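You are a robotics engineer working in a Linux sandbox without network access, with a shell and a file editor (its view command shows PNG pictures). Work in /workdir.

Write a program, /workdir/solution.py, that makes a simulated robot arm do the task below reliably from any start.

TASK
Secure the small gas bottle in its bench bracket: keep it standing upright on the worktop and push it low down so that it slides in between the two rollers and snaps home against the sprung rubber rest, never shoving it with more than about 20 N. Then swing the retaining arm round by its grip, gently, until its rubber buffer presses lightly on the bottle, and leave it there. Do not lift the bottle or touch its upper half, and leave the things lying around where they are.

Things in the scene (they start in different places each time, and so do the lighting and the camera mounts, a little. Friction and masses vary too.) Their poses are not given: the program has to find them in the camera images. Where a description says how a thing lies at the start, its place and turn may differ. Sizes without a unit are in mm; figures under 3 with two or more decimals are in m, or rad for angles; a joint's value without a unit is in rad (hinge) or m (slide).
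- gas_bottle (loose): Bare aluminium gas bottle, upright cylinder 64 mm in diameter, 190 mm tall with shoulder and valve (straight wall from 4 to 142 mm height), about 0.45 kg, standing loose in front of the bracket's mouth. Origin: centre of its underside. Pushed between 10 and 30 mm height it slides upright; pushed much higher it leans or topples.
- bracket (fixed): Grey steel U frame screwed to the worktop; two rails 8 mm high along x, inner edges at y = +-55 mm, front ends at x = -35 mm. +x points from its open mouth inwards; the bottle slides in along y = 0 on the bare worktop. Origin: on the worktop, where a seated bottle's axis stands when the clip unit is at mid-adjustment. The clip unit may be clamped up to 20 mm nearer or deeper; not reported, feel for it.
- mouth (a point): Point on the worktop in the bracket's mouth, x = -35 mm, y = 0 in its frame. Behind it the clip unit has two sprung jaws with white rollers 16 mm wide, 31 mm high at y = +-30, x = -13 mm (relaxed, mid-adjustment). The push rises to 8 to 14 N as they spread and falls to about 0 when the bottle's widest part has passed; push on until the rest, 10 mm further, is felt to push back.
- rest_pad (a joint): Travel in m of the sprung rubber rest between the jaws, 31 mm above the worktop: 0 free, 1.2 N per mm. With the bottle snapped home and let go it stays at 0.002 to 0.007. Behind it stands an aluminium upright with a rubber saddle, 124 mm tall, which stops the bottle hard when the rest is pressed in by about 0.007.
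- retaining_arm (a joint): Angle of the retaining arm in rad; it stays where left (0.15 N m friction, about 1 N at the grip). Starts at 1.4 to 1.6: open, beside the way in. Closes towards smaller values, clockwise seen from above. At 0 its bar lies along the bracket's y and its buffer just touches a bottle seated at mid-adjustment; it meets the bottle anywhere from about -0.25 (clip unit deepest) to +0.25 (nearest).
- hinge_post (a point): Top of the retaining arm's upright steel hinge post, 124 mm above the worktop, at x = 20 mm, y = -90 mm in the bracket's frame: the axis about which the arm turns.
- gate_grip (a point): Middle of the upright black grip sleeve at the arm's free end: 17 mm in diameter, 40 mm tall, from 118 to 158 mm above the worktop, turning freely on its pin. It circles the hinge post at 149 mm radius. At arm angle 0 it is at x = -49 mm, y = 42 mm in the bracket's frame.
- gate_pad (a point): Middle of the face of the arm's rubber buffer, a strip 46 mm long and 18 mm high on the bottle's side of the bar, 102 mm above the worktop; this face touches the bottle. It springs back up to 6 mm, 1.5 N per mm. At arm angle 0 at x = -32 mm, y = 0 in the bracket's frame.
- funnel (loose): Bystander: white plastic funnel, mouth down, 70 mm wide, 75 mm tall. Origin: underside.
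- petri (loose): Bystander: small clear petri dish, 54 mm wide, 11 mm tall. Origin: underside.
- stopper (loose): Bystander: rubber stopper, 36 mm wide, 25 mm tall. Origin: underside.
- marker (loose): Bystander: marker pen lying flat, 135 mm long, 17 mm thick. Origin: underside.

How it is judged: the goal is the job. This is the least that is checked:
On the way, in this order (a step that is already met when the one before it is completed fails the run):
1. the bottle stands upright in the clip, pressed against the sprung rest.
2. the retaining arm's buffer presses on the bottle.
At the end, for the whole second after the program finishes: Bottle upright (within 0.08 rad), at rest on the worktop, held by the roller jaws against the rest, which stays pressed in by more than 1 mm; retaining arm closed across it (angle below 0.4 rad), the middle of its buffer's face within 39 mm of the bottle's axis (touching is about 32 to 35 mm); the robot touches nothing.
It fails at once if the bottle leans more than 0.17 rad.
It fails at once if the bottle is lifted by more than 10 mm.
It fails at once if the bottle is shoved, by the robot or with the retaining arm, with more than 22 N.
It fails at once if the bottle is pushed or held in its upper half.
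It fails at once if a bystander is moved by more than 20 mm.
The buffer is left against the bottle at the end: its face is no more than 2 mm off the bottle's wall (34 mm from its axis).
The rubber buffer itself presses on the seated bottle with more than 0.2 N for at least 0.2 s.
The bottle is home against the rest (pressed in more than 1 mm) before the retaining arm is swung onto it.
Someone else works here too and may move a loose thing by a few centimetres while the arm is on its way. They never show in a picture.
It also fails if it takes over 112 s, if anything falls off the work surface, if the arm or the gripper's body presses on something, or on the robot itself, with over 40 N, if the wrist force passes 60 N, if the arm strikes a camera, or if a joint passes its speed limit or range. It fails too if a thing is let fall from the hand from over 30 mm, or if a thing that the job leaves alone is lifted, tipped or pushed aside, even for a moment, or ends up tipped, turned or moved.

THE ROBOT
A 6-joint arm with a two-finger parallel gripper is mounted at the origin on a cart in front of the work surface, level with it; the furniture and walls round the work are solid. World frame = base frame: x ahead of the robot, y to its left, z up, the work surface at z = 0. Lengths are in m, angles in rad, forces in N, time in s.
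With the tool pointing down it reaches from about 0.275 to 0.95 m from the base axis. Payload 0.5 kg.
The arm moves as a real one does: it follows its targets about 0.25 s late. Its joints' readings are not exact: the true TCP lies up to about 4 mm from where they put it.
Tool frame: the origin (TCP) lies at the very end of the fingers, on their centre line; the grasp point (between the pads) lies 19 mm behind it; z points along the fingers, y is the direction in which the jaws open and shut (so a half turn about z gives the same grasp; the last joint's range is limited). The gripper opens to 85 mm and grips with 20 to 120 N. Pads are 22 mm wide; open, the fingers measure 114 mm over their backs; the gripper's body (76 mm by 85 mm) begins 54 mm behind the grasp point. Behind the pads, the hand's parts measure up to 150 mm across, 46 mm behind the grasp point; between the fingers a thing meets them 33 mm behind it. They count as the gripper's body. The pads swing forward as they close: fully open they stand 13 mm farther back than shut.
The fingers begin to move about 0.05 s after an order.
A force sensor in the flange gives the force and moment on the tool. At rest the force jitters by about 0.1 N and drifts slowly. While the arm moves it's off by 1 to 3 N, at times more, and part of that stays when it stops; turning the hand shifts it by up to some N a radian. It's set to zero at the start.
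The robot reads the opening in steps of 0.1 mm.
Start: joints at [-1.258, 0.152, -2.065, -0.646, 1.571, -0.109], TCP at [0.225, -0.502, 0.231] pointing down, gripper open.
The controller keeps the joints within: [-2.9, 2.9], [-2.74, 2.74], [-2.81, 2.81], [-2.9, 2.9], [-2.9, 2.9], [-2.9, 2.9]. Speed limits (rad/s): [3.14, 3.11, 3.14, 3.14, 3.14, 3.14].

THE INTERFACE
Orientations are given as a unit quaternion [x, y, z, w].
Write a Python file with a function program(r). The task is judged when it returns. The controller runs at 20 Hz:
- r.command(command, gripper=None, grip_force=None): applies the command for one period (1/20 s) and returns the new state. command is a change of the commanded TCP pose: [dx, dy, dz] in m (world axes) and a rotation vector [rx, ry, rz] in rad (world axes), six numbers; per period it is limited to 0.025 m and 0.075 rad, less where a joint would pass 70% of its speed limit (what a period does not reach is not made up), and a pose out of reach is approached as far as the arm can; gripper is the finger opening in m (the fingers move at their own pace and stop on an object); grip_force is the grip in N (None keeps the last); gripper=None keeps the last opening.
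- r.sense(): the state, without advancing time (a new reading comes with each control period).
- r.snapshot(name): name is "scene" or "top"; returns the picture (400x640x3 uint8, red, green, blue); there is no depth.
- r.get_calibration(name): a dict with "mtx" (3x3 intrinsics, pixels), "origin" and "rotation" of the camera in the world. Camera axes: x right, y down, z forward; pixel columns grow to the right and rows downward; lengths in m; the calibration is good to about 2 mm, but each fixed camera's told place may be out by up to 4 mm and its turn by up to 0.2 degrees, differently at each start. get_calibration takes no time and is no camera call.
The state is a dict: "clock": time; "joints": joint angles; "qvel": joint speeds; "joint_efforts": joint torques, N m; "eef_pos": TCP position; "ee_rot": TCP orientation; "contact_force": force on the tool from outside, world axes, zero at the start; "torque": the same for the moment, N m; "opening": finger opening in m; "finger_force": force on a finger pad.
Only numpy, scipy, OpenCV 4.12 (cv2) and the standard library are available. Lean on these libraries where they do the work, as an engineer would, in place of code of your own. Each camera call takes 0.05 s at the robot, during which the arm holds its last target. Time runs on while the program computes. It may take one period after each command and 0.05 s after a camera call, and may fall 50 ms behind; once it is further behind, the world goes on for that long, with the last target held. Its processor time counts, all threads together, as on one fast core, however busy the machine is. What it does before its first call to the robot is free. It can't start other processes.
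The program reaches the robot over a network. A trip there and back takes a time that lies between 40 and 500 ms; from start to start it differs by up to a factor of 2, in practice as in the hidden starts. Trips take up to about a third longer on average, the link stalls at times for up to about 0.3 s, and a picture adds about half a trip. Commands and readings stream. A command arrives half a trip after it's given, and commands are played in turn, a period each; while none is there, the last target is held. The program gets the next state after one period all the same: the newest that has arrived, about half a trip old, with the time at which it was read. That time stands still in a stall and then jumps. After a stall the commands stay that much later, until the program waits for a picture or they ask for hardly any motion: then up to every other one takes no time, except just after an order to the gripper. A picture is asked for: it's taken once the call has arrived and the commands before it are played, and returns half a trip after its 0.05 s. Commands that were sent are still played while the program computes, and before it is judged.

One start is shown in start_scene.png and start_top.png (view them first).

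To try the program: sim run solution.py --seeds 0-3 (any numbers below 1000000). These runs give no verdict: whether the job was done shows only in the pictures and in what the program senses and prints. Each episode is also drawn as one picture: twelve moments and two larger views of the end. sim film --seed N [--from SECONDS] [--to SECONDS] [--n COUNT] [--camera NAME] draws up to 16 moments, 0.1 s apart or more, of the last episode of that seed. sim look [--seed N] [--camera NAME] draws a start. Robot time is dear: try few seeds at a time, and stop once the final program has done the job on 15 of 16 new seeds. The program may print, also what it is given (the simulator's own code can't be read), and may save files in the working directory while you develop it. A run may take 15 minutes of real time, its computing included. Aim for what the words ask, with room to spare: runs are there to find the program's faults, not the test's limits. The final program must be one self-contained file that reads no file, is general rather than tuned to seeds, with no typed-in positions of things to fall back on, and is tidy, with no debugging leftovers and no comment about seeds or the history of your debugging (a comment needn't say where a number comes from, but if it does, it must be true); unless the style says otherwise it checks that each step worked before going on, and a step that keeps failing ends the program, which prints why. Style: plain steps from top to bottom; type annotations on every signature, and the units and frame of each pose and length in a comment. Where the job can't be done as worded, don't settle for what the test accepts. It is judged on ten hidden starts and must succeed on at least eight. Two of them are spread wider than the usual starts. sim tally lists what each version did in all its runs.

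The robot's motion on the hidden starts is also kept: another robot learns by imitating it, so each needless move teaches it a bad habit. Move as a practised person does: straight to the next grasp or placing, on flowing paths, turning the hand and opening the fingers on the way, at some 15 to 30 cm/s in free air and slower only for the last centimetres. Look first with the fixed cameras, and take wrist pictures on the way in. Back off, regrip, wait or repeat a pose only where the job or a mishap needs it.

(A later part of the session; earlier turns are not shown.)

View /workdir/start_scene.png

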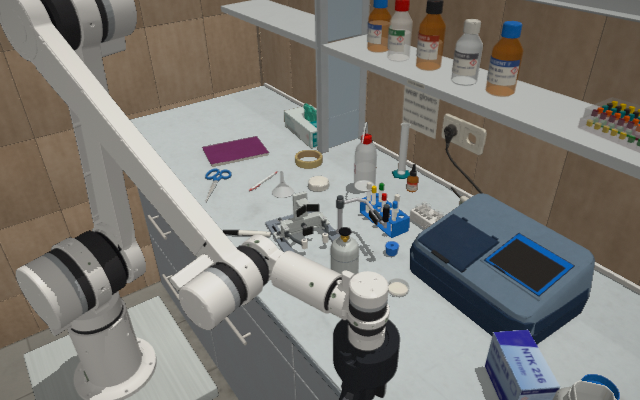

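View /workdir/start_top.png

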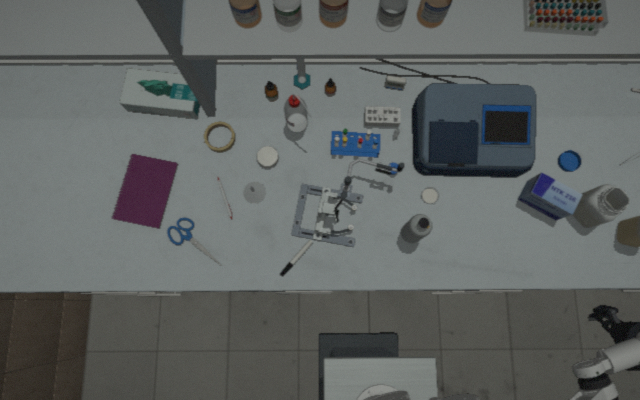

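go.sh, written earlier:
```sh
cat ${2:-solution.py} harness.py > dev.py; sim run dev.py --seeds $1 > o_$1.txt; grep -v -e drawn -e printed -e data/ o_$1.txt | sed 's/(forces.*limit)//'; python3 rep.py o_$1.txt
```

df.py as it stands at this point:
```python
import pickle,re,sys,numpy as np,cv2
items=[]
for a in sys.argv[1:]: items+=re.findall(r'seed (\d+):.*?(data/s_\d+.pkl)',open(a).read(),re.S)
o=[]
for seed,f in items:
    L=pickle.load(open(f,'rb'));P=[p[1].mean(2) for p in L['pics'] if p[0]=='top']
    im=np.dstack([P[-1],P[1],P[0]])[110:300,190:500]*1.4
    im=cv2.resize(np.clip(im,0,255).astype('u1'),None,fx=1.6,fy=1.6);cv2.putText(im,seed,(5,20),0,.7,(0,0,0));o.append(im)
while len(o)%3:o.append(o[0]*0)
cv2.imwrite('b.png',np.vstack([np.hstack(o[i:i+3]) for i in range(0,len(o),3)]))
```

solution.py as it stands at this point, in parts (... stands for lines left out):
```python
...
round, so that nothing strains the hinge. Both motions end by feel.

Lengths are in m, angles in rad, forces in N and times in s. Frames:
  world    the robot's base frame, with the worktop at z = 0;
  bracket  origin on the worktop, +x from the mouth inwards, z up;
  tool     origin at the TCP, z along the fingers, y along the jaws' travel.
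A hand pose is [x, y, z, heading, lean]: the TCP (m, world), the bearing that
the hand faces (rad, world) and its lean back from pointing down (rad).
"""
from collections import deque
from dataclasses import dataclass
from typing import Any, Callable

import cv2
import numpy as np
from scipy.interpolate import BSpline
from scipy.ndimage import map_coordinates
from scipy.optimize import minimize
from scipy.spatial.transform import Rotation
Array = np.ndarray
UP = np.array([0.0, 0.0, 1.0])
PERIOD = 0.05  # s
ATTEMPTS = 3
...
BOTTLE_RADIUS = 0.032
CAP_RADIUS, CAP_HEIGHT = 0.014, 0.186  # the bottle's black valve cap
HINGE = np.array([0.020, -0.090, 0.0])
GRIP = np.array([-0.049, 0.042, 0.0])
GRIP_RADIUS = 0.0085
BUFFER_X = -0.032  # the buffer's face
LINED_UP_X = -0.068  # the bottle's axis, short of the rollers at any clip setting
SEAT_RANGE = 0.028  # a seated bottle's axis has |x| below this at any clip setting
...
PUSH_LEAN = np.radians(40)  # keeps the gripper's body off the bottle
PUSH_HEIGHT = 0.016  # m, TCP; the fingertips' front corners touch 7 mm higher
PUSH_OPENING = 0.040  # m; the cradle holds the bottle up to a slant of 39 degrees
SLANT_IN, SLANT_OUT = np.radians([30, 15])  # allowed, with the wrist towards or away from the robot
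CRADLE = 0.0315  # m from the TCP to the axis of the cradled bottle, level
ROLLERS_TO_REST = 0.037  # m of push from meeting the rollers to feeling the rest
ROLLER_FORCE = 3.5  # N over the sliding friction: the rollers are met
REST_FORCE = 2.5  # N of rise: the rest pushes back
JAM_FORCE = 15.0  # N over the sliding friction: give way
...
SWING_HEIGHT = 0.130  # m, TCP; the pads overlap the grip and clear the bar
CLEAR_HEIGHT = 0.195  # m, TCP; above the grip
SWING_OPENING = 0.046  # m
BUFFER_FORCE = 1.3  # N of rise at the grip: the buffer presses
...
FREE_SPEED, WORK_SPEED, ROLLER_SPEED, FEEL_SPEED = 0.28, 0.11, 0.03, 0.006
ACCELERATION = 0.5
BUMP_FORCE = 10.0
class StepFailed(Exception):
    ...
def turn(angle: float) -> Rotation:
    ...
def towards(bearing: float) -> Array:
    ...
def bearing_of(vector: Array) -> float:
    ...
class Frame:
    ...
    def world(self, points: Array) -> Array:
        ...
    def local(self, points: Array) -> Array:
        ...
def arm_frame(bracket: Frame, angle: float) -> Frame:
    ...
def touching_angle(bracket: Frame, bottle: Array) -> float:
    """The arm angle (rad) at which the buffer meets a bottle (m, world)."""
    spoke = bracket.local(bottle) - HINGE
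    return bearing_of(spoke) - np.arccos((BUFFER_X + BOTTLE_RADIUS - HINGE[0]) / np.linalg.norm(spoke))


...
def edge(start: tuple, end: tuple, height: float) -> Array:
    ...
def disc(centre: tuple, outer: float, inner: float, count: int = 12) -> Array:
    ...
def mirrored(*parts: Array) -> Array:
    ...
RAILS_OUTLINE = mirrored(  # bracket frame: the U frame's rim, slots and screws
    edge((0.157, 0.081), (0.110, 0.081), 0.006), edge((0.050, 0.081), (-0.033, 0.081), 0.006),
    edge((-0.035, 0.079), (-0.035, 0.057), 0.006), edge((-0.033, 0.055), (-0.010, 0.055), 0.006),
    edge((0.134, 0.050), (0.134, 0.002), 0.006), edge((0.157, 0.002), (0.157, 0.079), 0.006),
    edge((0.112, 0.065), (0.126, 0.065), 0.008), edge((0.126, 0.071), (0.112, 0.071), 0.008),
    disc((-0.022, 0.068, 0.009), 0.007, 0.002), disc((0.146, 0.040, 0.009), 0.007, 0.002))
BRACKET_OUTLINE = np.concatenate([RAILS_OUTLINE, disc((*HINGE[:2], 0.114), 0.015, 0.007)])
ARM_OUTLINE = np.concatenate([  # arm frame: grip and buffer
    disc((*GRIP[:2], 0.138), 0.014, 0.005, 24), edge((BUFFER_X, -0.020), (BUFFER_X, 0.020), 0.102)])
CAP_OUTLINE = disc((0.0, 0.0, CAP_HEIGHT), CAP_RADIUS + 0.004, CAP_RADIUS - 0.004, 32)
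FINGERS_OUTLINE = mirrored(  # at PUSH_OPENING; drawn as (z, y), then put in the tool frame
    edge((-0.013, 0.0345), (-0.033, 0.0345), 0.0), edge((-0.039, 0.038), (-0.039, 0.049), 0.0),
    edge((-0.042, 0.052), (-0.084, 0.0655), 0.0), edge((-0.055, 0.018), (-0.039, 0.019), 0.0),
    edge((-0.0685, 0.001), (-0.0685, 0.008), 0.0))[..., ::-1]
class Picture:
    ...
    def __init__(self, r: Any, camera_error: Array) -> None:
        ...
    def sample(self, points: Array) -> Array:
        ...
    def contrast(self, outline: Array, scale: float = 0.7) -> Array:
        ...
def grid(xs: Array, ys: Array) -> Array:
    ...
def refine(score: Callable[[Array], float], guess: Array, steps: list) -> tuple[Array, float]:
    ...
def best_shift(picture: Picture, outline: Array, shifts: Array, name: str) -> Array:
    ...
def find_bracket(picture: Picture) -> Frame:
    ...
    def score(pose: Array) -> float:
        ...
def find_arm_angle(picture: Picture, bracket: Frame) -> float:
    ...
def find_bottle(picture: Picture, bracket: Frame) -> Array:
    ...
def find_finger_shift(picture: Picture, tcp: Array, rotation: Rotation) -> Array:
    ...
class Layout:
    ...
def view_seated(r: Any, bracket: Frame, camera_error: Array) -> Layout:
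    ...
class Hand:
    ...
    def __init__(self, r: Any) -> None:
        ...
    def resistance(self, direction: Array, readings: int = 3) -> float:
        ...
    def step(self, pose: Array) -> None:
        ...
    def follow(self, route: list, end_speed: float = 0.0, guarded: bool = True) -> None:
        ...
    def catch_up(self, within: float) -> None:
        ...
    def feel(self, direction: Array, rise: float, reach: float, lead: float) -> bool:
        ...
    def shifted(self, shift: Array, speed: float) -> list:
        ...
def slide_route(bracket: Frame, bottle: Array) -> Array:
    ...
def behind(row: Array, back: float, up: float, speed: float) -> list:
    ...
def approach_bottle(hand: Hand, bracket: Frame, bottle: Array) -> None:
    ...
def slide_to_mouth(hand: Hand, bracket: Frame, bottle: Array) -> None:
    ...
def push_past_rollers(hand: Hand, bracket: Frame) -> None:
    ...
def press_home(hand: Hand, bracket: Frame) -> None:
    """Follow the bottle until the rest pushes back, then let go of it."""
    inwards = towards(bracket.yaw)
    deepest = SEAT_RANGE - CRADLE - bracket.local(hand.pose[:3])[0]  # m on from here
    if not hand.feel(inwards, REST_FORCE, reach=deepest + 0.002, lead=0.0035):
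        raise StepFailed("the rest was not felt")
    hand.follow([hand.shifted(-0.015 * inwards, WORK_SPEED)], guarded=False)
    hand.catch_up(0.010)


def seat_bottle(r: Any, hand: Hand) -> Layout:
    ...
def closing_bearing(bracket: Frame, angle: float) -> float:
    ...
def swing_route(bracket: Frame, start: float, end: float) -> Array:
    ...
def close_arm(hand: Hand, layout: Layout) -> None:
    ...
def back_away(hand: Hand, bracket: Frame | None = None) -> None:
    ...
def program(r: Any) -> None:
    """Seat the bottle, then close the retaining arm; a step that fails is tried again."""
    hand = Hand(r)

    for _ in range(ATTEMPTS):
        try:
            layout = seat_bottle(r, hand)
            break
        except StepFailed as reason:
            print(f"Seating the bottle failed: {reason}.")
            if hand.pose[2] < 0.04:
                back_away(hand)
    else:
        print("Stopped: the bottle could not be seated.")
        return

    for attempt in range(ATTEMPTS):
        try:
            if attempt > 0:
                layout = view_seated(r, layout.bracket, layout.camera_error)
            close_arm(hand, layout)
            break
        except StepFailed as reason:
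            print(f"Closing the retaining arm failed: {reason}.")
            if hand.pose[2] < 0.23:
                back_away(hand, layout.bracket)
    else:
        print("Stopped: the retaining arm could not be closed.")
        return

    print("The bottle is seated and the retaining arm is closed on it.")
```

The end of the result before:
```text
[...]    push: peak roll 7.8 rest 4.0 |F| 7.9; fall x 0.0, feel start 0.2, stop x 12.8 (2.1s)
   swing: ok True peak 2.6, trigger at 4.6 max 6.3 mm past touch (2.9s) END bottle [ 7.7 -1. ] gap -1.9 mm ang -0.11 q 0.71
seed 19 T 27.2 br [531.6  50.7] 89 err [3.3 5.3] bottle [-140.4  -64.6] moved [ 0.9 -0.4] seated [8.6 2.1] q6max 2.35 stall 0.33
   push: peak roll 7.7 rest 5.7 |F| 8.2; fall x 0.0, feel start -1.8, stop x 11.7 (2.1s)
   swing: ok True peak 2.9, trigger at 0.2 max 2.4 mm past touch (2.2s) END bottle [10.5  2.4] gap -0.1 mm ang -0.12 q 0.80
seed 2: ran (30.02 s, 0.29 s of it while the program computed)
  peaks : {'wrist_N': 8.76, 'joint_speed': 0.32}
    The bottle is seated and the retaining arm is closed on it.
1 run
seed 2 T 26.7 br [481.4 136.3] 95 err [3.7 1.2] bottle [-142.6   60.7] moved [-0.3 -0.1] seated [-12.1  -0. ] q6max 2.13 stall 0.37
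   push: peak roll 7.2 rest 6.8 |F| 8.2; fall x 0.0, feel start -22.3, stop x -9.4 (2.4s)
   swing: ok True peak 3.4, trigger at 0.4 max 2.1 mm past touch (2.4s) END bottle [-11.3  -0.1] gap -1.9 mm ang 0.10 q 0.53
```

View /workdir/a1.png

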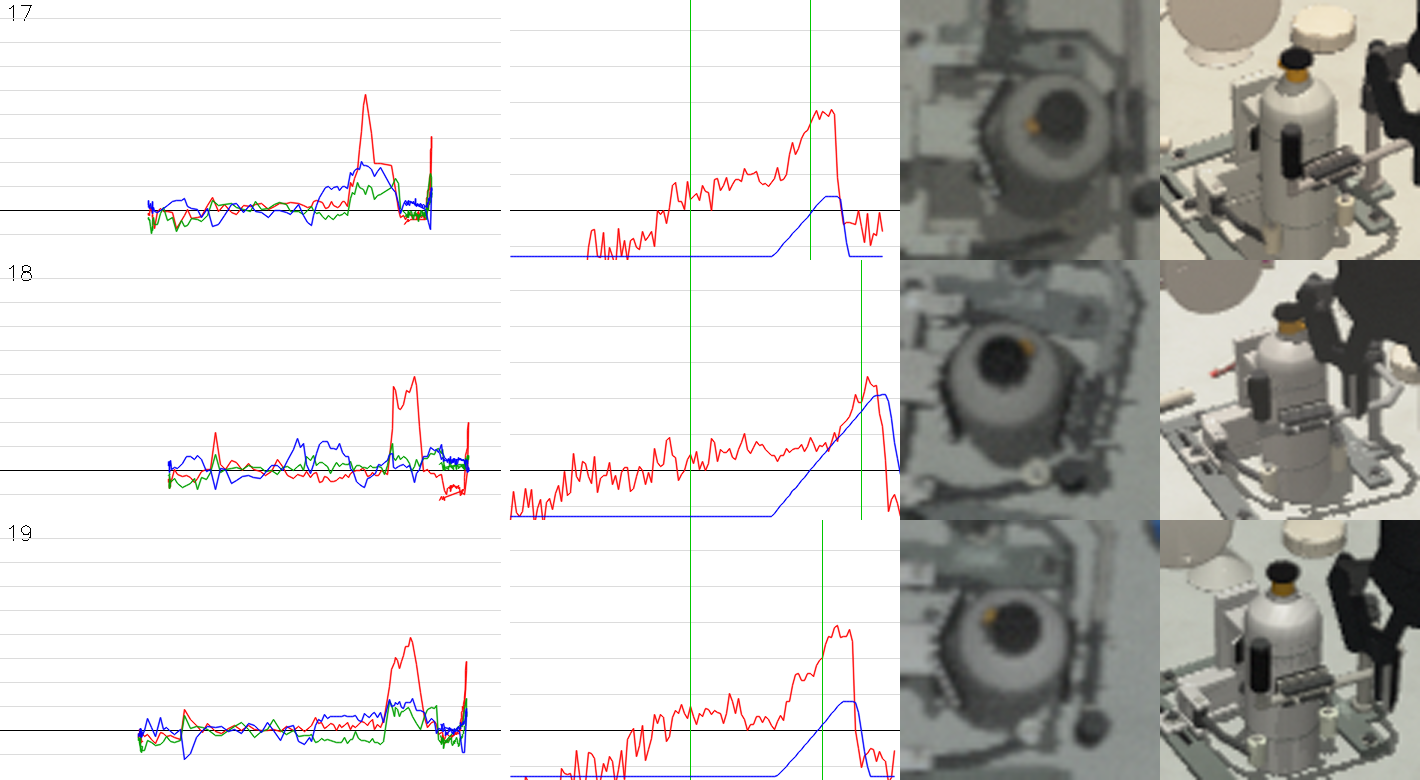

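```bash
cd /workdir; sed -i 's/reach=deepest + 0.002/reach=deepest + 0.008/' solution.py; sed -n '225,520p' solution.py; awk 'length>112' solution.py
cat > sp.py <<'E'
import pickle,re,sys,numpy as np,cv2
f=re.findall(r'data/s_\d+.pkl',open(sys.argv[1]).read())[int(sys.argv[2])];L=pickle.load(open(f,'rb'))
S=[s for c,s in L['log']];t=np.array([s['clock'] for s in S]);t,i=np.unique(t,return_index=True);P=np.array([s['eef_pos'] for s in S])[i];t-=t[0]
v=np.linalg.norm(np.diff(P,axis=0),axis=1)/np.diff(t);im=np.full((420,1400,3),255,'u1')
for k in range(0,22):cv2.line(im,(k*65,0),(k*65,400),(220,)*3)
for k in range(0,4):cv2.line(im,(0,400-k*120),(1400,400-k*120),(220,)*3)
cv2.polylines(im,[np.c_[t[1:]*65,400-v*1200].astype('i4')],False,(0,0,255),1,cv2.LINE_AA);cv2.polylines(im,[np.c_[t*65,400-P[:,2]*1200].astype('i4')],False,(255,0,0),1,cv2.LINE_AA);cv2.imwrite('b.png',im)
E
python3 sp.py o_2-2.txt 0; sim film --seed 2 --from 19.5 --to 27 --n 16 --camera scene
```

View /workdir/b.png

```text
def find_arm_angle(picture: Picture, bracket: Frame) -> float:
    """The retaining arm's angle (rad)."""
    angles = np.arange(-0.4, 1.9, 0.005)
    scores = picture.contrast(np.array([arm_frame(bracket, a).world(ARM_OUTLINE) for a in angles])).mean(axis=1)
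    if scores.max() < 0.4:
        raise StepFailed("the camera does not show the retaining arm")
    return float(angles[scores.argmax()])


def find_bottle(picture: Picture, bracket: Frame) -> Array:
    """The bottle's axis on the worktop (m, world), from its cap, in or before the bracket."""
    spots = grid(np.arange(-0.33, 0.04, 0.003), np.arange(-0.11, 0.11, 0.003))  # m, bracket
    way_in = np.abs(spots[..., 1]) < np.maximum(0.03, -0.8 * spots[..., 0])  # leaves out the hinge post
    return best_shift(picture, CAP_OUTLINE, bracket.world(spots[way_in]), "bottle")


def find_finger_shift(picture: Picture, tcp: Array, rotation: Rotation) -> Array:
    """How far (m, world) the fingers are seen from the robot's reading of the TCP (m, world)."""
    outline = FINGERS_OUTLINE @ rotation.as_matrix().T + tcp
    span = np.arange(-0.016, 0.017, 0.002)
    return best_shift(picture, outline, grid(span, span), "fingers")


@dataclass
class Layout:
    """The things, with the bottle seated, as the robot reckons them."""
    bracket: Frame
    bottle: Array  # m, world
    arm_angle: float  # rad
    camera_error: Array  # m, world


def view_seated(r: Any, bracket: Frame, camera_error: Array) -> Layout:
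    """The layout in a new picture, which must show the bottle in the clip."""
    picture = Picture(r, camera_error)
    bottle = find_bottle(picture, bracket)
    x, y, _ = bracket.local(bottle)
    if abs(x) > SEAT_RANGE or abs(y) > 0.008:
        raise StepFailed("the bottle does not stand in the clip")
    return Layout(bracket, bottle, find_arm_angle(picture, bracket), camera_error)


# ------------------------------------------------------------------ motion

class Hand:
    """Streams hand poses to the robot and keeps its latest readings."""

    def __init__(self, r: Any) -> None:
        self.r = r
        self.state = r.sense()
        self.rotation = Rotation.from_quat(self.state["ee_rot"])  # commanded, world
        heading = bearing_of(self.rotation.apply([-1.0, 0.0, 0.0]))
        self.pose = np.array([*self.state["eef_pos"], heading, 0.0])  # commanded hand pose
        self.speed = 0.0  # m/s, commanded
        self.opening = None  # m, commanded
        self.forces = deque([self.state["contact_force"]] * 20, maxlen=20)  # N, world

    def resistance(self, direction: Array, readings: int = 3) -> float:
        """The force (N) against a direction (world): the median of the last readings."""
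        return -float(np.median(np.array(self.forces)[-readings:] @ direction))

    def step(self, pose: Array) -> None:
        """Command a hand pose for one period."""
        rotation = Rotation.from_euler("ZY", [pose[3], np.pi - pose[4]])
        shift = pose[:3] - self.pose[:3]
        self.state = self.r.command([*shift, *(rotation * self.rotation.inv()).as_rotvec()], self.opening)
        self.pose, self.rotation, self.speed = pose, rotation, np.linalg.norm(shift) / PERIOD
        self.forces.append(self.state["contact_force"])

    def follow(self, route: list, end_speed: float = 0.0, guarded: bool = True) -> None:
        """Flow past rows of [*hand pose, speed (m/s)], rounding the corners, to the last one."""
        controls = np.array([[*self.pose, route[0][5]], *route])
        degree = min(2, len(route))
        knots = np.r_[np.zeros(degree), np.linspace(0, 1, len(controls) - degree + 1), np.ones(degree)]
        path = BSpline(knots, controls, degree)(np.linspace(0, 1, 400))
        lever = [1, 1, 1, 0.1, 0.1]  # m per rad: turning the hand takes time too
        along = np.r_[0, np.cumsum(np.linalg.norm(np.diff(path[:, :5], axis=0) * lever, axis=1))]
        squared = np.r_[self.speed, path[1:-1, 5], end_speed] ** 2
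        gain = 2 * ACCELERATION * along
        squared = np.minimum.accumulate(squared - gain) + gain
        squared = np.minimum.accumulate((squared + gain)[::-1])[::-1] - gain
        speeds = np.sqrt(np.maximum(squared, 1e-8))
        times = np.r_[0, np.cumsum(2 * np.diff(along) / (speeds[:-1] + speeds[1:]))]
        for count, time in enumerate(np.linspace(0, times[-1], max(2, round(times[-1] / PERIOD) + 1))[1:]):
            self.step(np.array([np.interp(time, times, column) for column in path.T[:5]]))
            if guarded and count >= 8 and np.linalg.norm(self.forces[-1] - self.forces[-8]) > BUMP_FORCE:
                raise StepFailed("the hand bumped into something")
        self.speed = end_speed

    def catch_up(self, within: float) -> None:
        """Let the lagging arm come this near (m) to the commanded pose."""
        for _ in range(round(3.0 / PERIOD)):
            if np.linalg.norm(self.state["eef_pos"] - self.pose[:3]) < within:
                return
            self.step(self.pose)
        raise StepFailed("the arm does not reach its pose")

    def feel(self, direction: Array, rise: float, reach: float, lead: float) -> bool:
        """Creep up to reach (m) in a direction (world); True once the force has risen by rise (N).

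        The command stays within lead (m) of the newest reading, which bounds
        the force however late that reading is.
        """
        start, felt = self.pose[:3], []
        for _ in range(round((2.0 + 3 * reach / FEEL_SPEED) / PERIOD)):
            gone = (self.state["eef_pos"] - start) @ direction  # m
            if gone > reach:
                break
            if gone > -0.007:  # the sensor is steady only once the lagging arm has slowed
                felt.append(self.resistance(direction))
                if felt[-1] > np.percentile(felt, 20) + rise:
                    return True
            room = gone + lead - (self.pose[:3] - start) @ direction  # m
            self.step(self.pose + [*np.clip(room, 0, FEEL_SPEED * PERIOD) * direction, 0, 0])
        return False

    def shifted(self, shift: Array, speed: float) -> list:
        """A route's row: the commanded pose moved by shift (m, world), at speed (m/s)."""
        return [*self.pose[:3] + shift, *self.pose[3:], speed]


# ---------------------------------------------------------------- the push

def slide_route(bracket: Frame, bottle: Array) -> Array:
    """A route that steers the cradled bottle (m, world) onto the bracket's centre line."""
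    x0, y0, _ = bracket.local(bottle)
    run = max(LINED_UP_X - x0, 0.001)  # m
    if x0 > -SEAT_RANGE or abs(y0) > 0.012 + 1.5 * run:
        raise StepFailed("the bottle stands where it cannot be steered into the clip")
    aside = y0 if run > 0.01 else 0.0  # m; at the mouth the cradle centres the bottle
    route = []
    for left in np.linspace(1, 0, 16) ** 1.5:
        axis = bracket.world(np.array([x0 + (1 - left) * run, aside * left ** 1.25, PUSH_HEIGHT]))
        course = bracket.yaw + np.arctan2(-1.25 * aside * left ** 0.25, run)  # rad, world
        # Pushing at a slant keeps the wrist off the things at the back of the bench.
        wanted = bracket.yaw - left * max(bracket.yaw - np.pi / 2, 0.0)  # rad, world
        heading = np.clip(wanted, course - SLANT_IN, course + SLANT_OUT)
        route.append([*axis - CRADLE * towards(heading), heading, PUSH_LEAN, WORK_SPEED])
    return np.array(route)


def behind(row: Array, back: float, up: float, speed: float) -> list:
    """A route's row moved back against its heading and up (m), with a new speed (m/s)."""
    return [*row[:3] - back * towards(row[3]) + up * UP, *row[3:5], speed]


def approach_bottle(hand: Hand, bracket: Frame, bottle: Array) -> None:
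    """Come to just behind the bottle (m, world), where the camera sees it and the fingers."""
    cradled = slide_route(bracket, bottle)[0]
    hand.opening = PUSH_OPENING
    hand.follow([behind(cradled, 0.11, 0.12, FREE_SPEED), behind(cradled, 0.055, 0.05, 0.12)])
    hand.catch_up(0.005)


def slide_to_mouth(hand: Hand, bracket: Frame, bottle: Array) -> None:
    """Come down, cradle the bottle (m, world) and slide it to the bracket's mouth."""
    route = slide_route(bracket, bottle)
    route[0, 5], route[-1, 5] = 0.05, ROLLER_SPEED
    landing = [behind(route[0], 0.028, 0.026, 0.15), behind(route[0], 0.008, 0.001, 0.06)]
    hand.follow([*landing, *route], end_speed=ROLLER_SPEED)


def push_past_rollers(hand: Hand, bracket: Frame) -> None:
    """Push until the rollers' force has risen and fallen, slowing down for the rest."""
    inwards = towards(bracket.yaw)
    sliding = hand.resistance(inwards, 20)  # N
    met, peak = np.inf, 0.0  # the TCP's x at the rollers (m, bracket); the largest push (N)
    while (commanded := bracket.local(hand.pose[:3])[0]) + CRADLE < SEAT_RANGE:
        x, force = bracket.local(hand.state["eef_pos"])[0], hand.resistance(inwards) - sliding
        peak = max(peak, force)
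        if force > JAM_FORCE:
            raise StepFailed("the bottle jams on its way in")
        if force > ROLLER_FORCE:
            met = min(met, x)
        if x > met + ROLLERS_TO_REST - 0.012 and force < peak / 2:
            return
        room = min(met, x) + ROLLERS_TO_REST - 0.006 - commanded  # m
        hand.step(hand.pose + [*np.clip(4 * room, FEEL_SPEED, ROLLER_SPEED) * PERIOD * inwards, 0, 0])
    raise StepFailed("the bottle was not felt to pass the rollers")


def press_home(hand: Hand, bracket: Frame) -> None:
    """Follow the bottle until the rest pushes back, then let go of it."""
    inwards = towards(bracket.yaw)
    deepest = SEAT_RANGE - CRADLE - bracket.local(hand.pose[:3])[0]  # m on from here
    if not hand.feel(inwards, REST_FORCE, reach=deepest + 0.008, lead=0.0035):
        raise StepFailed("the rest was not felt")
    hand.follow([hand.shifted(-0.015 * inwards, WORK_SPEED)], guarded=False)
    hand.catch_up(0.010)


def seat_bottle(r: Any, hand: Hand) -> Layout:
    """Find the bottle, push it home, and see that it stays there."""
    picture = Picture(r, np.zeros(3))
    seen = find_bracket(picture)
    approach_bottle(hand, seen, find_bottle(picture, seen))

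    # Look again: the bottle may have been moved, and the fingers tie the camera to the robot.
    before = r.sense()["eef_pos"]  # m, world
    picture = Picture(r, np.zeros(3))
    tcp = (before + r.sense()["eef_pos"]) / 2  # m, world; the picture falls between the readings
    camera_error = find_finger_shift(picture, tcp, hand.rotation)
    bracket = Frame(seen.origin - camera_error, seen.yaw)

    slide_to_mouth(hand, bracket, find_bottle(picture, seen) - camera_error)
    push_past_rollers(hand, bracket)
    press_home(hand, bracket)
    return view_seated(r, bracket, camera_error)


# --------------------------------------------------------------- the swing

def closing_bearing(bracket: Frame, angle: float) -> float:
    """The bearing (rad, world) in which the grip moves when closing through an arm angle (rad)."""
    return bracket.yaw + angle + bearing_of(GRIP - HINGE) - np.pi / 2


def swing_route(bracket: Frame, start: float, end: float) -> Array:
    """A route on which the rear pad leads the grip between two arm angles (rad).

    The hand turns less than the arm does, and keeps the last joint within its range.
    """
    first = closing_bearing(bracket, start) - np.pi / 2 - 0.25
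    last = max(closing_bearing(bracket, end) - np.pi / 2 + 0.3,
               bearing_of(arm_frame(bracket, end).world(GRIP)) + 0.3)
    route = []
    for angle, heading in np.linspace([start, first], [end, last], 24):
        grip = arm_frame(bracket, angle).world(GRIP + SWING_HEIGHT * UP)
        tcp = grip + (SWING_OPENING / 2 - GRIP_RADIUS) * towards(heading + np.pi / 2)
        route.append([*tcp, heading, 0.0, WORK_SPEED])
    return np.array(route)


def close_arm(hand: Hand, layout: Layout) -> None:
    """Swing the retaining arm onto the seated bottle and leave it there."""
    bracket, angle = layout.bracket, layout.arm_angle
    nearly = touching_angle(bracket, layout.bottle) + 0.045  # rad; 7 mm short at the grip
    route = swing_route(bracket, max(angle, nearly + 0.01), nearly)

    # Back and up from the bottle, over to the grip, and down with a finger on either side.
    grip, heading = arm_frame(bracket, angle).world(GRIP), route[0, 3]  # m, rad, world
    away = bracket.world(np.array([-0.13, -0.02, CLEAR_HEIGHT - 0.02]))  # m, world
    hand.opening = SWING_OPENING
    hand.follow([hand.shifted(-0.04 * towards(bracket.yaw) + 0.04 * UP, 0.2),
                 [*away, heading, 0.4 * hand.pose[4], FREE_SPEED],
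                 [*grip + (CLEAR_HEIGHT + 0.015) * UP, heading, 0.0, 0.16],
                 [*grip + (SWING_HEIGHT + 0.03) * UP, heading, 0.0, 0.10],
                 [*grip + SWING_HEIGHT * UP, heading, 0.0, 0.08]])

    route[0, 5], route[-1, 5] = 0.05, 0.03
    hand.follow(list(route), end_speed=FEEL_SPEED)
    onwards = towards(closing_bearing(bracket, nearly - 0.045))
    if not hand.feel(onwards, BUFFER_FORCE, reach=0.020, lead=0.005):
        raise StepFailed("the buffer was not felt to press on the bottle")

    # Ease the pad off the grip, then lift the hand clear.
    ease = -0.012 * towards(hand.pose[3] + np.pi / 2)  # m, world
    hand.follow([hand.shifted(ease, 0.04), hand.shifted(ease + 0.015 * UP, WORK_SPEED),
                 hand.shifted(ease + (CLEAR_HEIGHT - SWING_HEIGHT) * UP, FREE_SPEED)], guarded=False)


# ----------------------------------------------------------------- the job

def back_away(hand: Hand, bracket: Frame | None = None) -> None:
    """After a mishap, leave along the fingers' line; given the bracket, also uncover it."""
    route = [hand.shifted(hand.rotation.apply([0.0, 0.0, -0.075]), WORK_SPEED)]
    if bracket is not None:
        route += [[*route[0][:3] + 0.04 * UP, *route[0][3:]],
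                  [*bracket.world(np.array([-0.28, 0.0, 0.24])), bracket.yaw, 0.0, FREE_SPEED]]
    hand.follow(route, guarded=False)


def program(r: Any) -> None:
    """Seat the bottle, then close the retaining arm; a step that fails is tried again."""
    hand = Hand(r)

    for _ in range(ATTEMPTS):
        try:
            layout = seat_bottle(r, hand)
            break
        except StepFailed as reason:
            print(f"Seating the bottle failed: {reason}.")
            if hand.pose[2] < 0.04:
                back_away(hand)
    else:
        print("Stopped: the bottle could not be seated.")
        return

    for attempt in range(ATTEMPTS):
        try:
            if attempt > 0:
                layout = view_seated(r, layout.bracket, layout.camera_error)
            close_arm(hand, layout)
            break
        except StepFailed as reason:
            print(f"Closing the retaining arm failed: {reason}.")
picture: /workdir/pics/part_1_2.png
```

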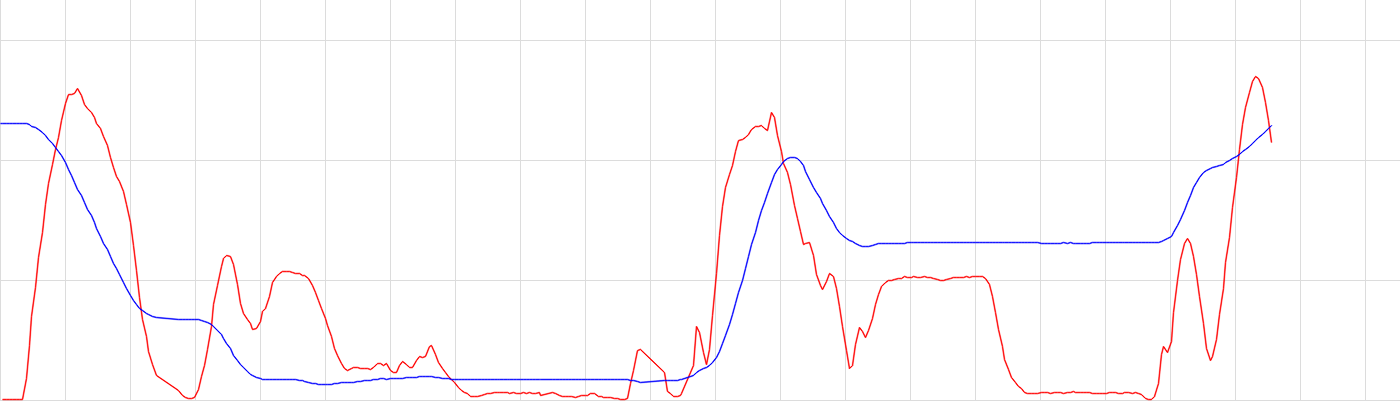

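```bash
cd /workdir; cat > ed6.py <<'E'
s=open('solution.py').read()
def rp(a,b):
    global s
    assert s.count(a)==1,a
    s=s.replace(a,b)
rp('''        """Flow past rows of [*hand pose, speed (m/s)], rounding the corners, to the last one."""
''','''        """Flow past rows of [*hand pose, speed (m/s)], rounding the corners, to the last one.

        A guarded move fails at a sudden change of force.
        """
''')
rp('''        squared = np.r_[self.speed''','''
        # Time the path: the rows' speeds, cut down to what speeding up and braking allow.
        squared = np.r_[self.speed''')
rp('''        for count, time in''','''
        for count, time in''')
rp('''    scores = picture.contrast(np.array([arm_frame(bracket, a).world(ARM_OUTLINE) for a in angles])).mean(axis=1)
''','''    outlines = np.array([arm_frame(bracket, a).world(ARM_OUTLINE) for a in angles])  # m, world
    scores = picture.contrast(outlines).mean(axis=1)
''')
rp("span = np.arange(-0.016, 0.017, 0.002)","span = np.arange(-0.016, 0.017, 0.002)  # m")
rp("if hand.pose[2] < 0.04:","if hand.pose[2] < 0.04:  # m; down at the bottle's foot")
rp("if hand.pose[2] < 0.23:","if hand.pose[2] < 0.23:  # m; not yet out of the camera's way")
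rp("""    for left in np.linspace(1, 0, 16) ** 1.5:
        axis = bracket.world(np.array([x0 + (1 - left) * run, aside * left ** 1.25, PUSH_HEIGHT]))
""","""    for left in np.linspace(1, 0, 16) ** 1.5:  # the share of the run still to go
        axis = bracket.world(np.array([x0 + (1 - left) * run, aside * left ** 1.25, PUSH_HEIGHT]))  # m, world
""")
rp("""    first = closing_bearing""","""    # The first and last headings (rad, world); the jaws' line is a quarter turn from the heading.
    first = closing_bearing""")
rp("""GRIP + SWING_HEIGHT * UP)
        tcp = grip + (SWING_OPENING / 2 - GRIP_RADIUS) * towards(heading + np.pi / 2)
""","""GRIP + SWING_HEIGHT * UP)  # m, world
        tcp = grip + (SWING_OPENING / 2 - GRIP_RADIUS) * towards(heading + np.pi / 2)  # m, world
""")
rp("    x0, y0, _ = bracket.local(bottle)\n","    x0, y0, _ = bracket.local(bottle)  # m, bracket\n")
rp("    x, y, _ = bracket.local(bottle)\n","    x, y, _ = bracket.local(bottle)  # m, bracket\n")
rp("    spoke = bracket.local(bottle) - HINGE\n","    spoke = bracket.local(bottle) - HINGE  # m, bracket\n")
rp("# A hand pose" if 0 else "the hand faces (rad, world) and its lean back from pointing down (rad).\n","the hand faces (rad, world) and its lean back from pointing down (rad). A route\nis a list of rows [*hand pose, speed], with the speed in m/s.\n")
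open('solution.py','w').write(s)
E
python3 ed6.py; md5sum solution.py
cat > clr.py <<'E'
import pickle,re,sys,numpy as np
from solution import *
# rough hand hull points in the tool frame
H=[]
for z,hx,ys in[(0,.011,(.02,.0345)),(-.02,.011,(.02,.0345)),(-.038,.018,(.02,.035,.05)),(-.06,.02,(0,.03,.06)),(-.073,.038,(0,.02,.04)),(-.083,.02,(.068,)),(-.1,.04,(0,.04)),(-.14,.04,(0,.04))]:
    H+=[(sx*hx,sy*y,z) for sx in(-1,1) for sy in(-1,1) for y in ys]
H=np.array(H)
for a in sys.argv[1:]:
 for seed,f in re.findall(r'seed (\d+):.*?(data/s_\d+.pkl)',open(a).read(),re.S):
    L=pickle.load(open(f,'rb'));N={n:(i,j,o) for n,i,j,o in L['notes']}
    if 'close_arm' not in N: continue
    seen=Frame(*N['find_bracket'][2]);b=Frame(seen.origin-N['find_finger_shift'][2],seen.yaw);q=N['find_bottle'][2];g=arm_frame(b,N['find_arm_angle'][2]).world(GRIP)
    m=mg=9;side=9
    for c,s in L['log'][N['press_home'][0]:N['close_arm'][1]]:
        R=Rotation.from_quat(s['ee_rot']);P=R.apply(H)+s['eef_pos'];P=P[P[:,2]>.09];d=np.linalg.norm((P-q)[:,:2],axis=1)
        rad=np.interp(P[:,2],[.142,.16,.172,.19],[.032,.028,.02,.015]);m=min(m,np.hypot(np.maximum(d-rad,0),np.maximum(P[:,2]-.19,0)).min())
    T=[s for c,s in L['log'][N['close_arm'][0]:N['close_arm'][1]]];k=next(i for i,s in enumerate(T) if i>30 and s['eef_pos'][2]<.165 and np.linalg.norm((s['eef_pos']-g)[:2])<.03)
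    l=Rotation.from_quat(T[k]['ee_rot']).inv().apply(g+T[k]['eef_pos']*UP-T[k]['eef_pos'])
    print(seed,'hand-bottle upper half %.0f mm; grip in jaws at entry x %.1f y %.1f; min z %.1f'%(m*1e3,l[0]*1e3,l[1]*1e3,min(s['eef_pos'][2] for c,s in L['log'])*1e3))
E
sh go.sh 100-107; python3 clr.py o_100-107.txt; python3 df.py o_100-107.txt
```

View /workdir/a.png

View /workdir/b.png

```text
b17aa0987bc763dd5830742110af21e7  solution.py
seed 100: ran (22.57 s, 0.17 s of it while the program computed)
  peaks : {'wrist_N': 11.07, 'joint_speed': 0.26}
    The bottle is seated and the retaining arm is closed on it.
seed 101: ran (22.55 s, 0.16 s of it while the program computed)
  peaks : {'wrist_N': 10.72, 'joint_speed': 0.23}
    The bottle is seated and the retaining arm is closed on it.
seed 102: ran (23.64 s, 0.14 s of it while the program computed)
  peaks : {'wrist_N': 9.09, 'joint_speed': 0.23}
    The bottle is seated and the retaining arm is closed on it.
seed 103: ran (22.47 s, 0.17 s of it while the program computed)
  peaks : {'wrist_N': 10.32, 'joint_speed': 0.24}
    The bottle is seated and the retaining arm is closed on it.
seed 104: ran (22.26 s, 0.16 s of it while the program computed)
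  peaks : {'wrist_N': 10.55, 'joint_speed': 0.22}
    The bottle is seated and the retaining arm is closed on it.
seed 105: ran (23.72 s, 0.15 s of it while the program computed)
  peaks : {'wrist_N': 10.34, 'joint_speed': 0.21}
    The bottle is seated and the retaining arm is closed on it.
seed 106: ran (24.46 s, 0.15 s of it while the program computed)
  peaks : {'wrist_N': 10.41, 'joint_speed': 0.26}
    The bottle is seated and the retaining arm is closed on it.
seed 107: ran (22.6 s, 0.14 s of it while the program computed)
  peaks : {'wrist_N': 9.25, 'joint_speed': 0.21}
    The bottle is seated and the retaining arm is closed on it.
8 run
seed 100 T 19.1 br [487.5 141.3] 83 err [-0.4 -5.4] bottle [-190.5    8.3] moved [-0.  -0.3] seated [-5.4 -0.1] q6max 2.49 stall 0.42
   push: peak roll 6.9 rest 5.4 |F| 11.4; fall x 0.0, feel start -15.9, stop x -1.6 (2.2s)
   swing: ok True peak 2.7, trigger at -0.6 max 1.3 mm past touch (2.1s) END bottle [-4.7 -0. ] gap -1.7 mm ang 0.03 q 0.42
seed 101 T 19.0 br [496.3 149.2] 90 err [2.6 0.5] bottle [-160.7  -19.7] moved [-0.1  0.1] seated [-5.5  1. ] q6max 2.34 stall 0.46
   push: peak roll 10.2 rest 5.7 |F| 10.3; fall x 0.0, feel start -15.0, stop x -3.0 (1.9s)
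   swing: ok True peak 2.8, trigger at -1.2 max 1.0 mm past touch (2.0s) END bottle [-5.3  1.1] gap -1.2 mm ang 0.04 q 0.83
seed 102 T 20.2 br [525.5 188.6] 95 err [6.6 2.5] bottle [-201.9   -9.5] moved [-0.8  0.1] seated [12.7  1. ] q6max 2.58 stall 0.53
   push: peak roll 7.4 rest 5.9 |F| 8.4; fall x 0.0, feel start 4.2, stop x 16.1 (1.9s)
   swing: ok True peak 2.5, trigger at -1.1 max 0.7 mm past touch (2.0s) END bottle [14.1  0.5] gap -0.8 mm ang -0.17 q 0.41
seed 103 T 19.1 br [553.9 248.6] 91 err [1.4 9. ] bottle [-168.     1.6] moved [0.4 0. ] seated [-9.7  1.9] q6max 2.45 stall 0.33
   push: peak roll 9.6 rest 5.9 |F| 9.9; fall x 0.0, feel start -16.6, stop x -3.5 (2.0s)
   swing: ok True peak 3.7, trigger at 3.9 max 6.0 mm past touch (2.7s) END bottle [-8.3  2.1] gap -1.7 mm ang 0.07 q 0.61
seed 104 T 19.0 br [524.6 142.8] 93 err [-2.2  0.1] bottle [-206.2  -18.7] moved [-0.1 -0.1] seated [0.6 1.5] q6max 2.37 stall 0.32
   push: peak roll 9.4 rest 6.1 |F| 10.0; fall x 0.0, feel start -9.6, stop x 3.1 (2.0s)
   swing: ok True peak 2.4, trigger at -1.5 max 0.1 mm past touch (1.9s) END bottle [1.3 2.2] gap -0.3 mm ang -0.02 q 0.73
seed 105 T 20.2 br [520.3 115.6] 87 err [3.2 6.2] bottle [-192.7    6.4] moved [-0.1 -0.1] seated [11.6 -0.3] q6max 2.58 stall 0.53
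   push: peak roll 8.0 rest 6.3 |F| 9.2; fall x 0.0, feel start 3.5, stop x 13.3 (1.6s)
   swing: ok True peak 2.9, trigger at 1.2 max 3.4 mm past touch (2.5s) END bottle [12.1 -0.1] gap -2.7 mm ang -0.17 q 0.62
seed 106 T 21.1 br [472.7 129.9] 88 err [-1.1 -3.6] bottle [-192.8  -29.4] moved [ 0.1 -0.1] seated [21.8  1.7] q6max 2.76 stall 0.48
   push: peak roll 9.2 rest 9.0 |F| 10.0; fall x 0.0, feel start 9.8, stop x 24.2 (2.3s)
   swing: ok True peak 3.5, trigger at 1.9 max 4.4 mm past touch (2.5s) END bottle [22.3  2.3] gap -1.7 mm ang -0.26 q 0.73
seed 107 T 19.2 br [445.2  61.8] 85 err [ 2.2 -3.2] bottle [-202.     9.9] moved [-0.1  0.1] seated [ 7.5 -0.3] q6max 2.44 stall 0.58
   push: peak roll 7.3 rest 8.2 |F| 8.3; fall x 0.0, feel start -4.4, stop x 8.4 (2.0s)
   swing: ok True peak 3.0, trigger at -1.6 max 0.2 mm past touch (1.9s) END bottle [ 8.  -0.3] gap -0.6 mm ang -0.10 q 0.73
100 hand-bottle upper half 13 mm; grip in jaws at entry x -1.4 y 0.3; min z 15.0
101 hand-bottle upper half 14 mm; grip in jaws at entry x -1.8 y 0.5; min z 14.6
102 hand-bottle upper half 14 mm; grip in jaws at entry x -1.7 y 1.0; min z 15.1
103 hand-bottle upper half 11 mm; grip in jaws at entry x -1.6 y -1.1; min z 14.8
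104 hand-bottle upper half 15 mm; grip in jaws at entry x -1.9 y 1.3; min z 14.3
105 hand-bottle upper half 15 mm; grip in jaws at entry x -1.8 y 0.7; min z 14.7
106 hand-bottle upper half 15 mm; grip in jaws at entry x -1.8 y 0.6; min z 14.4
107 hand-bottle upper half 16 mm; grip in jaws at entry x -2.0 y 1.6; min z 14.7
```

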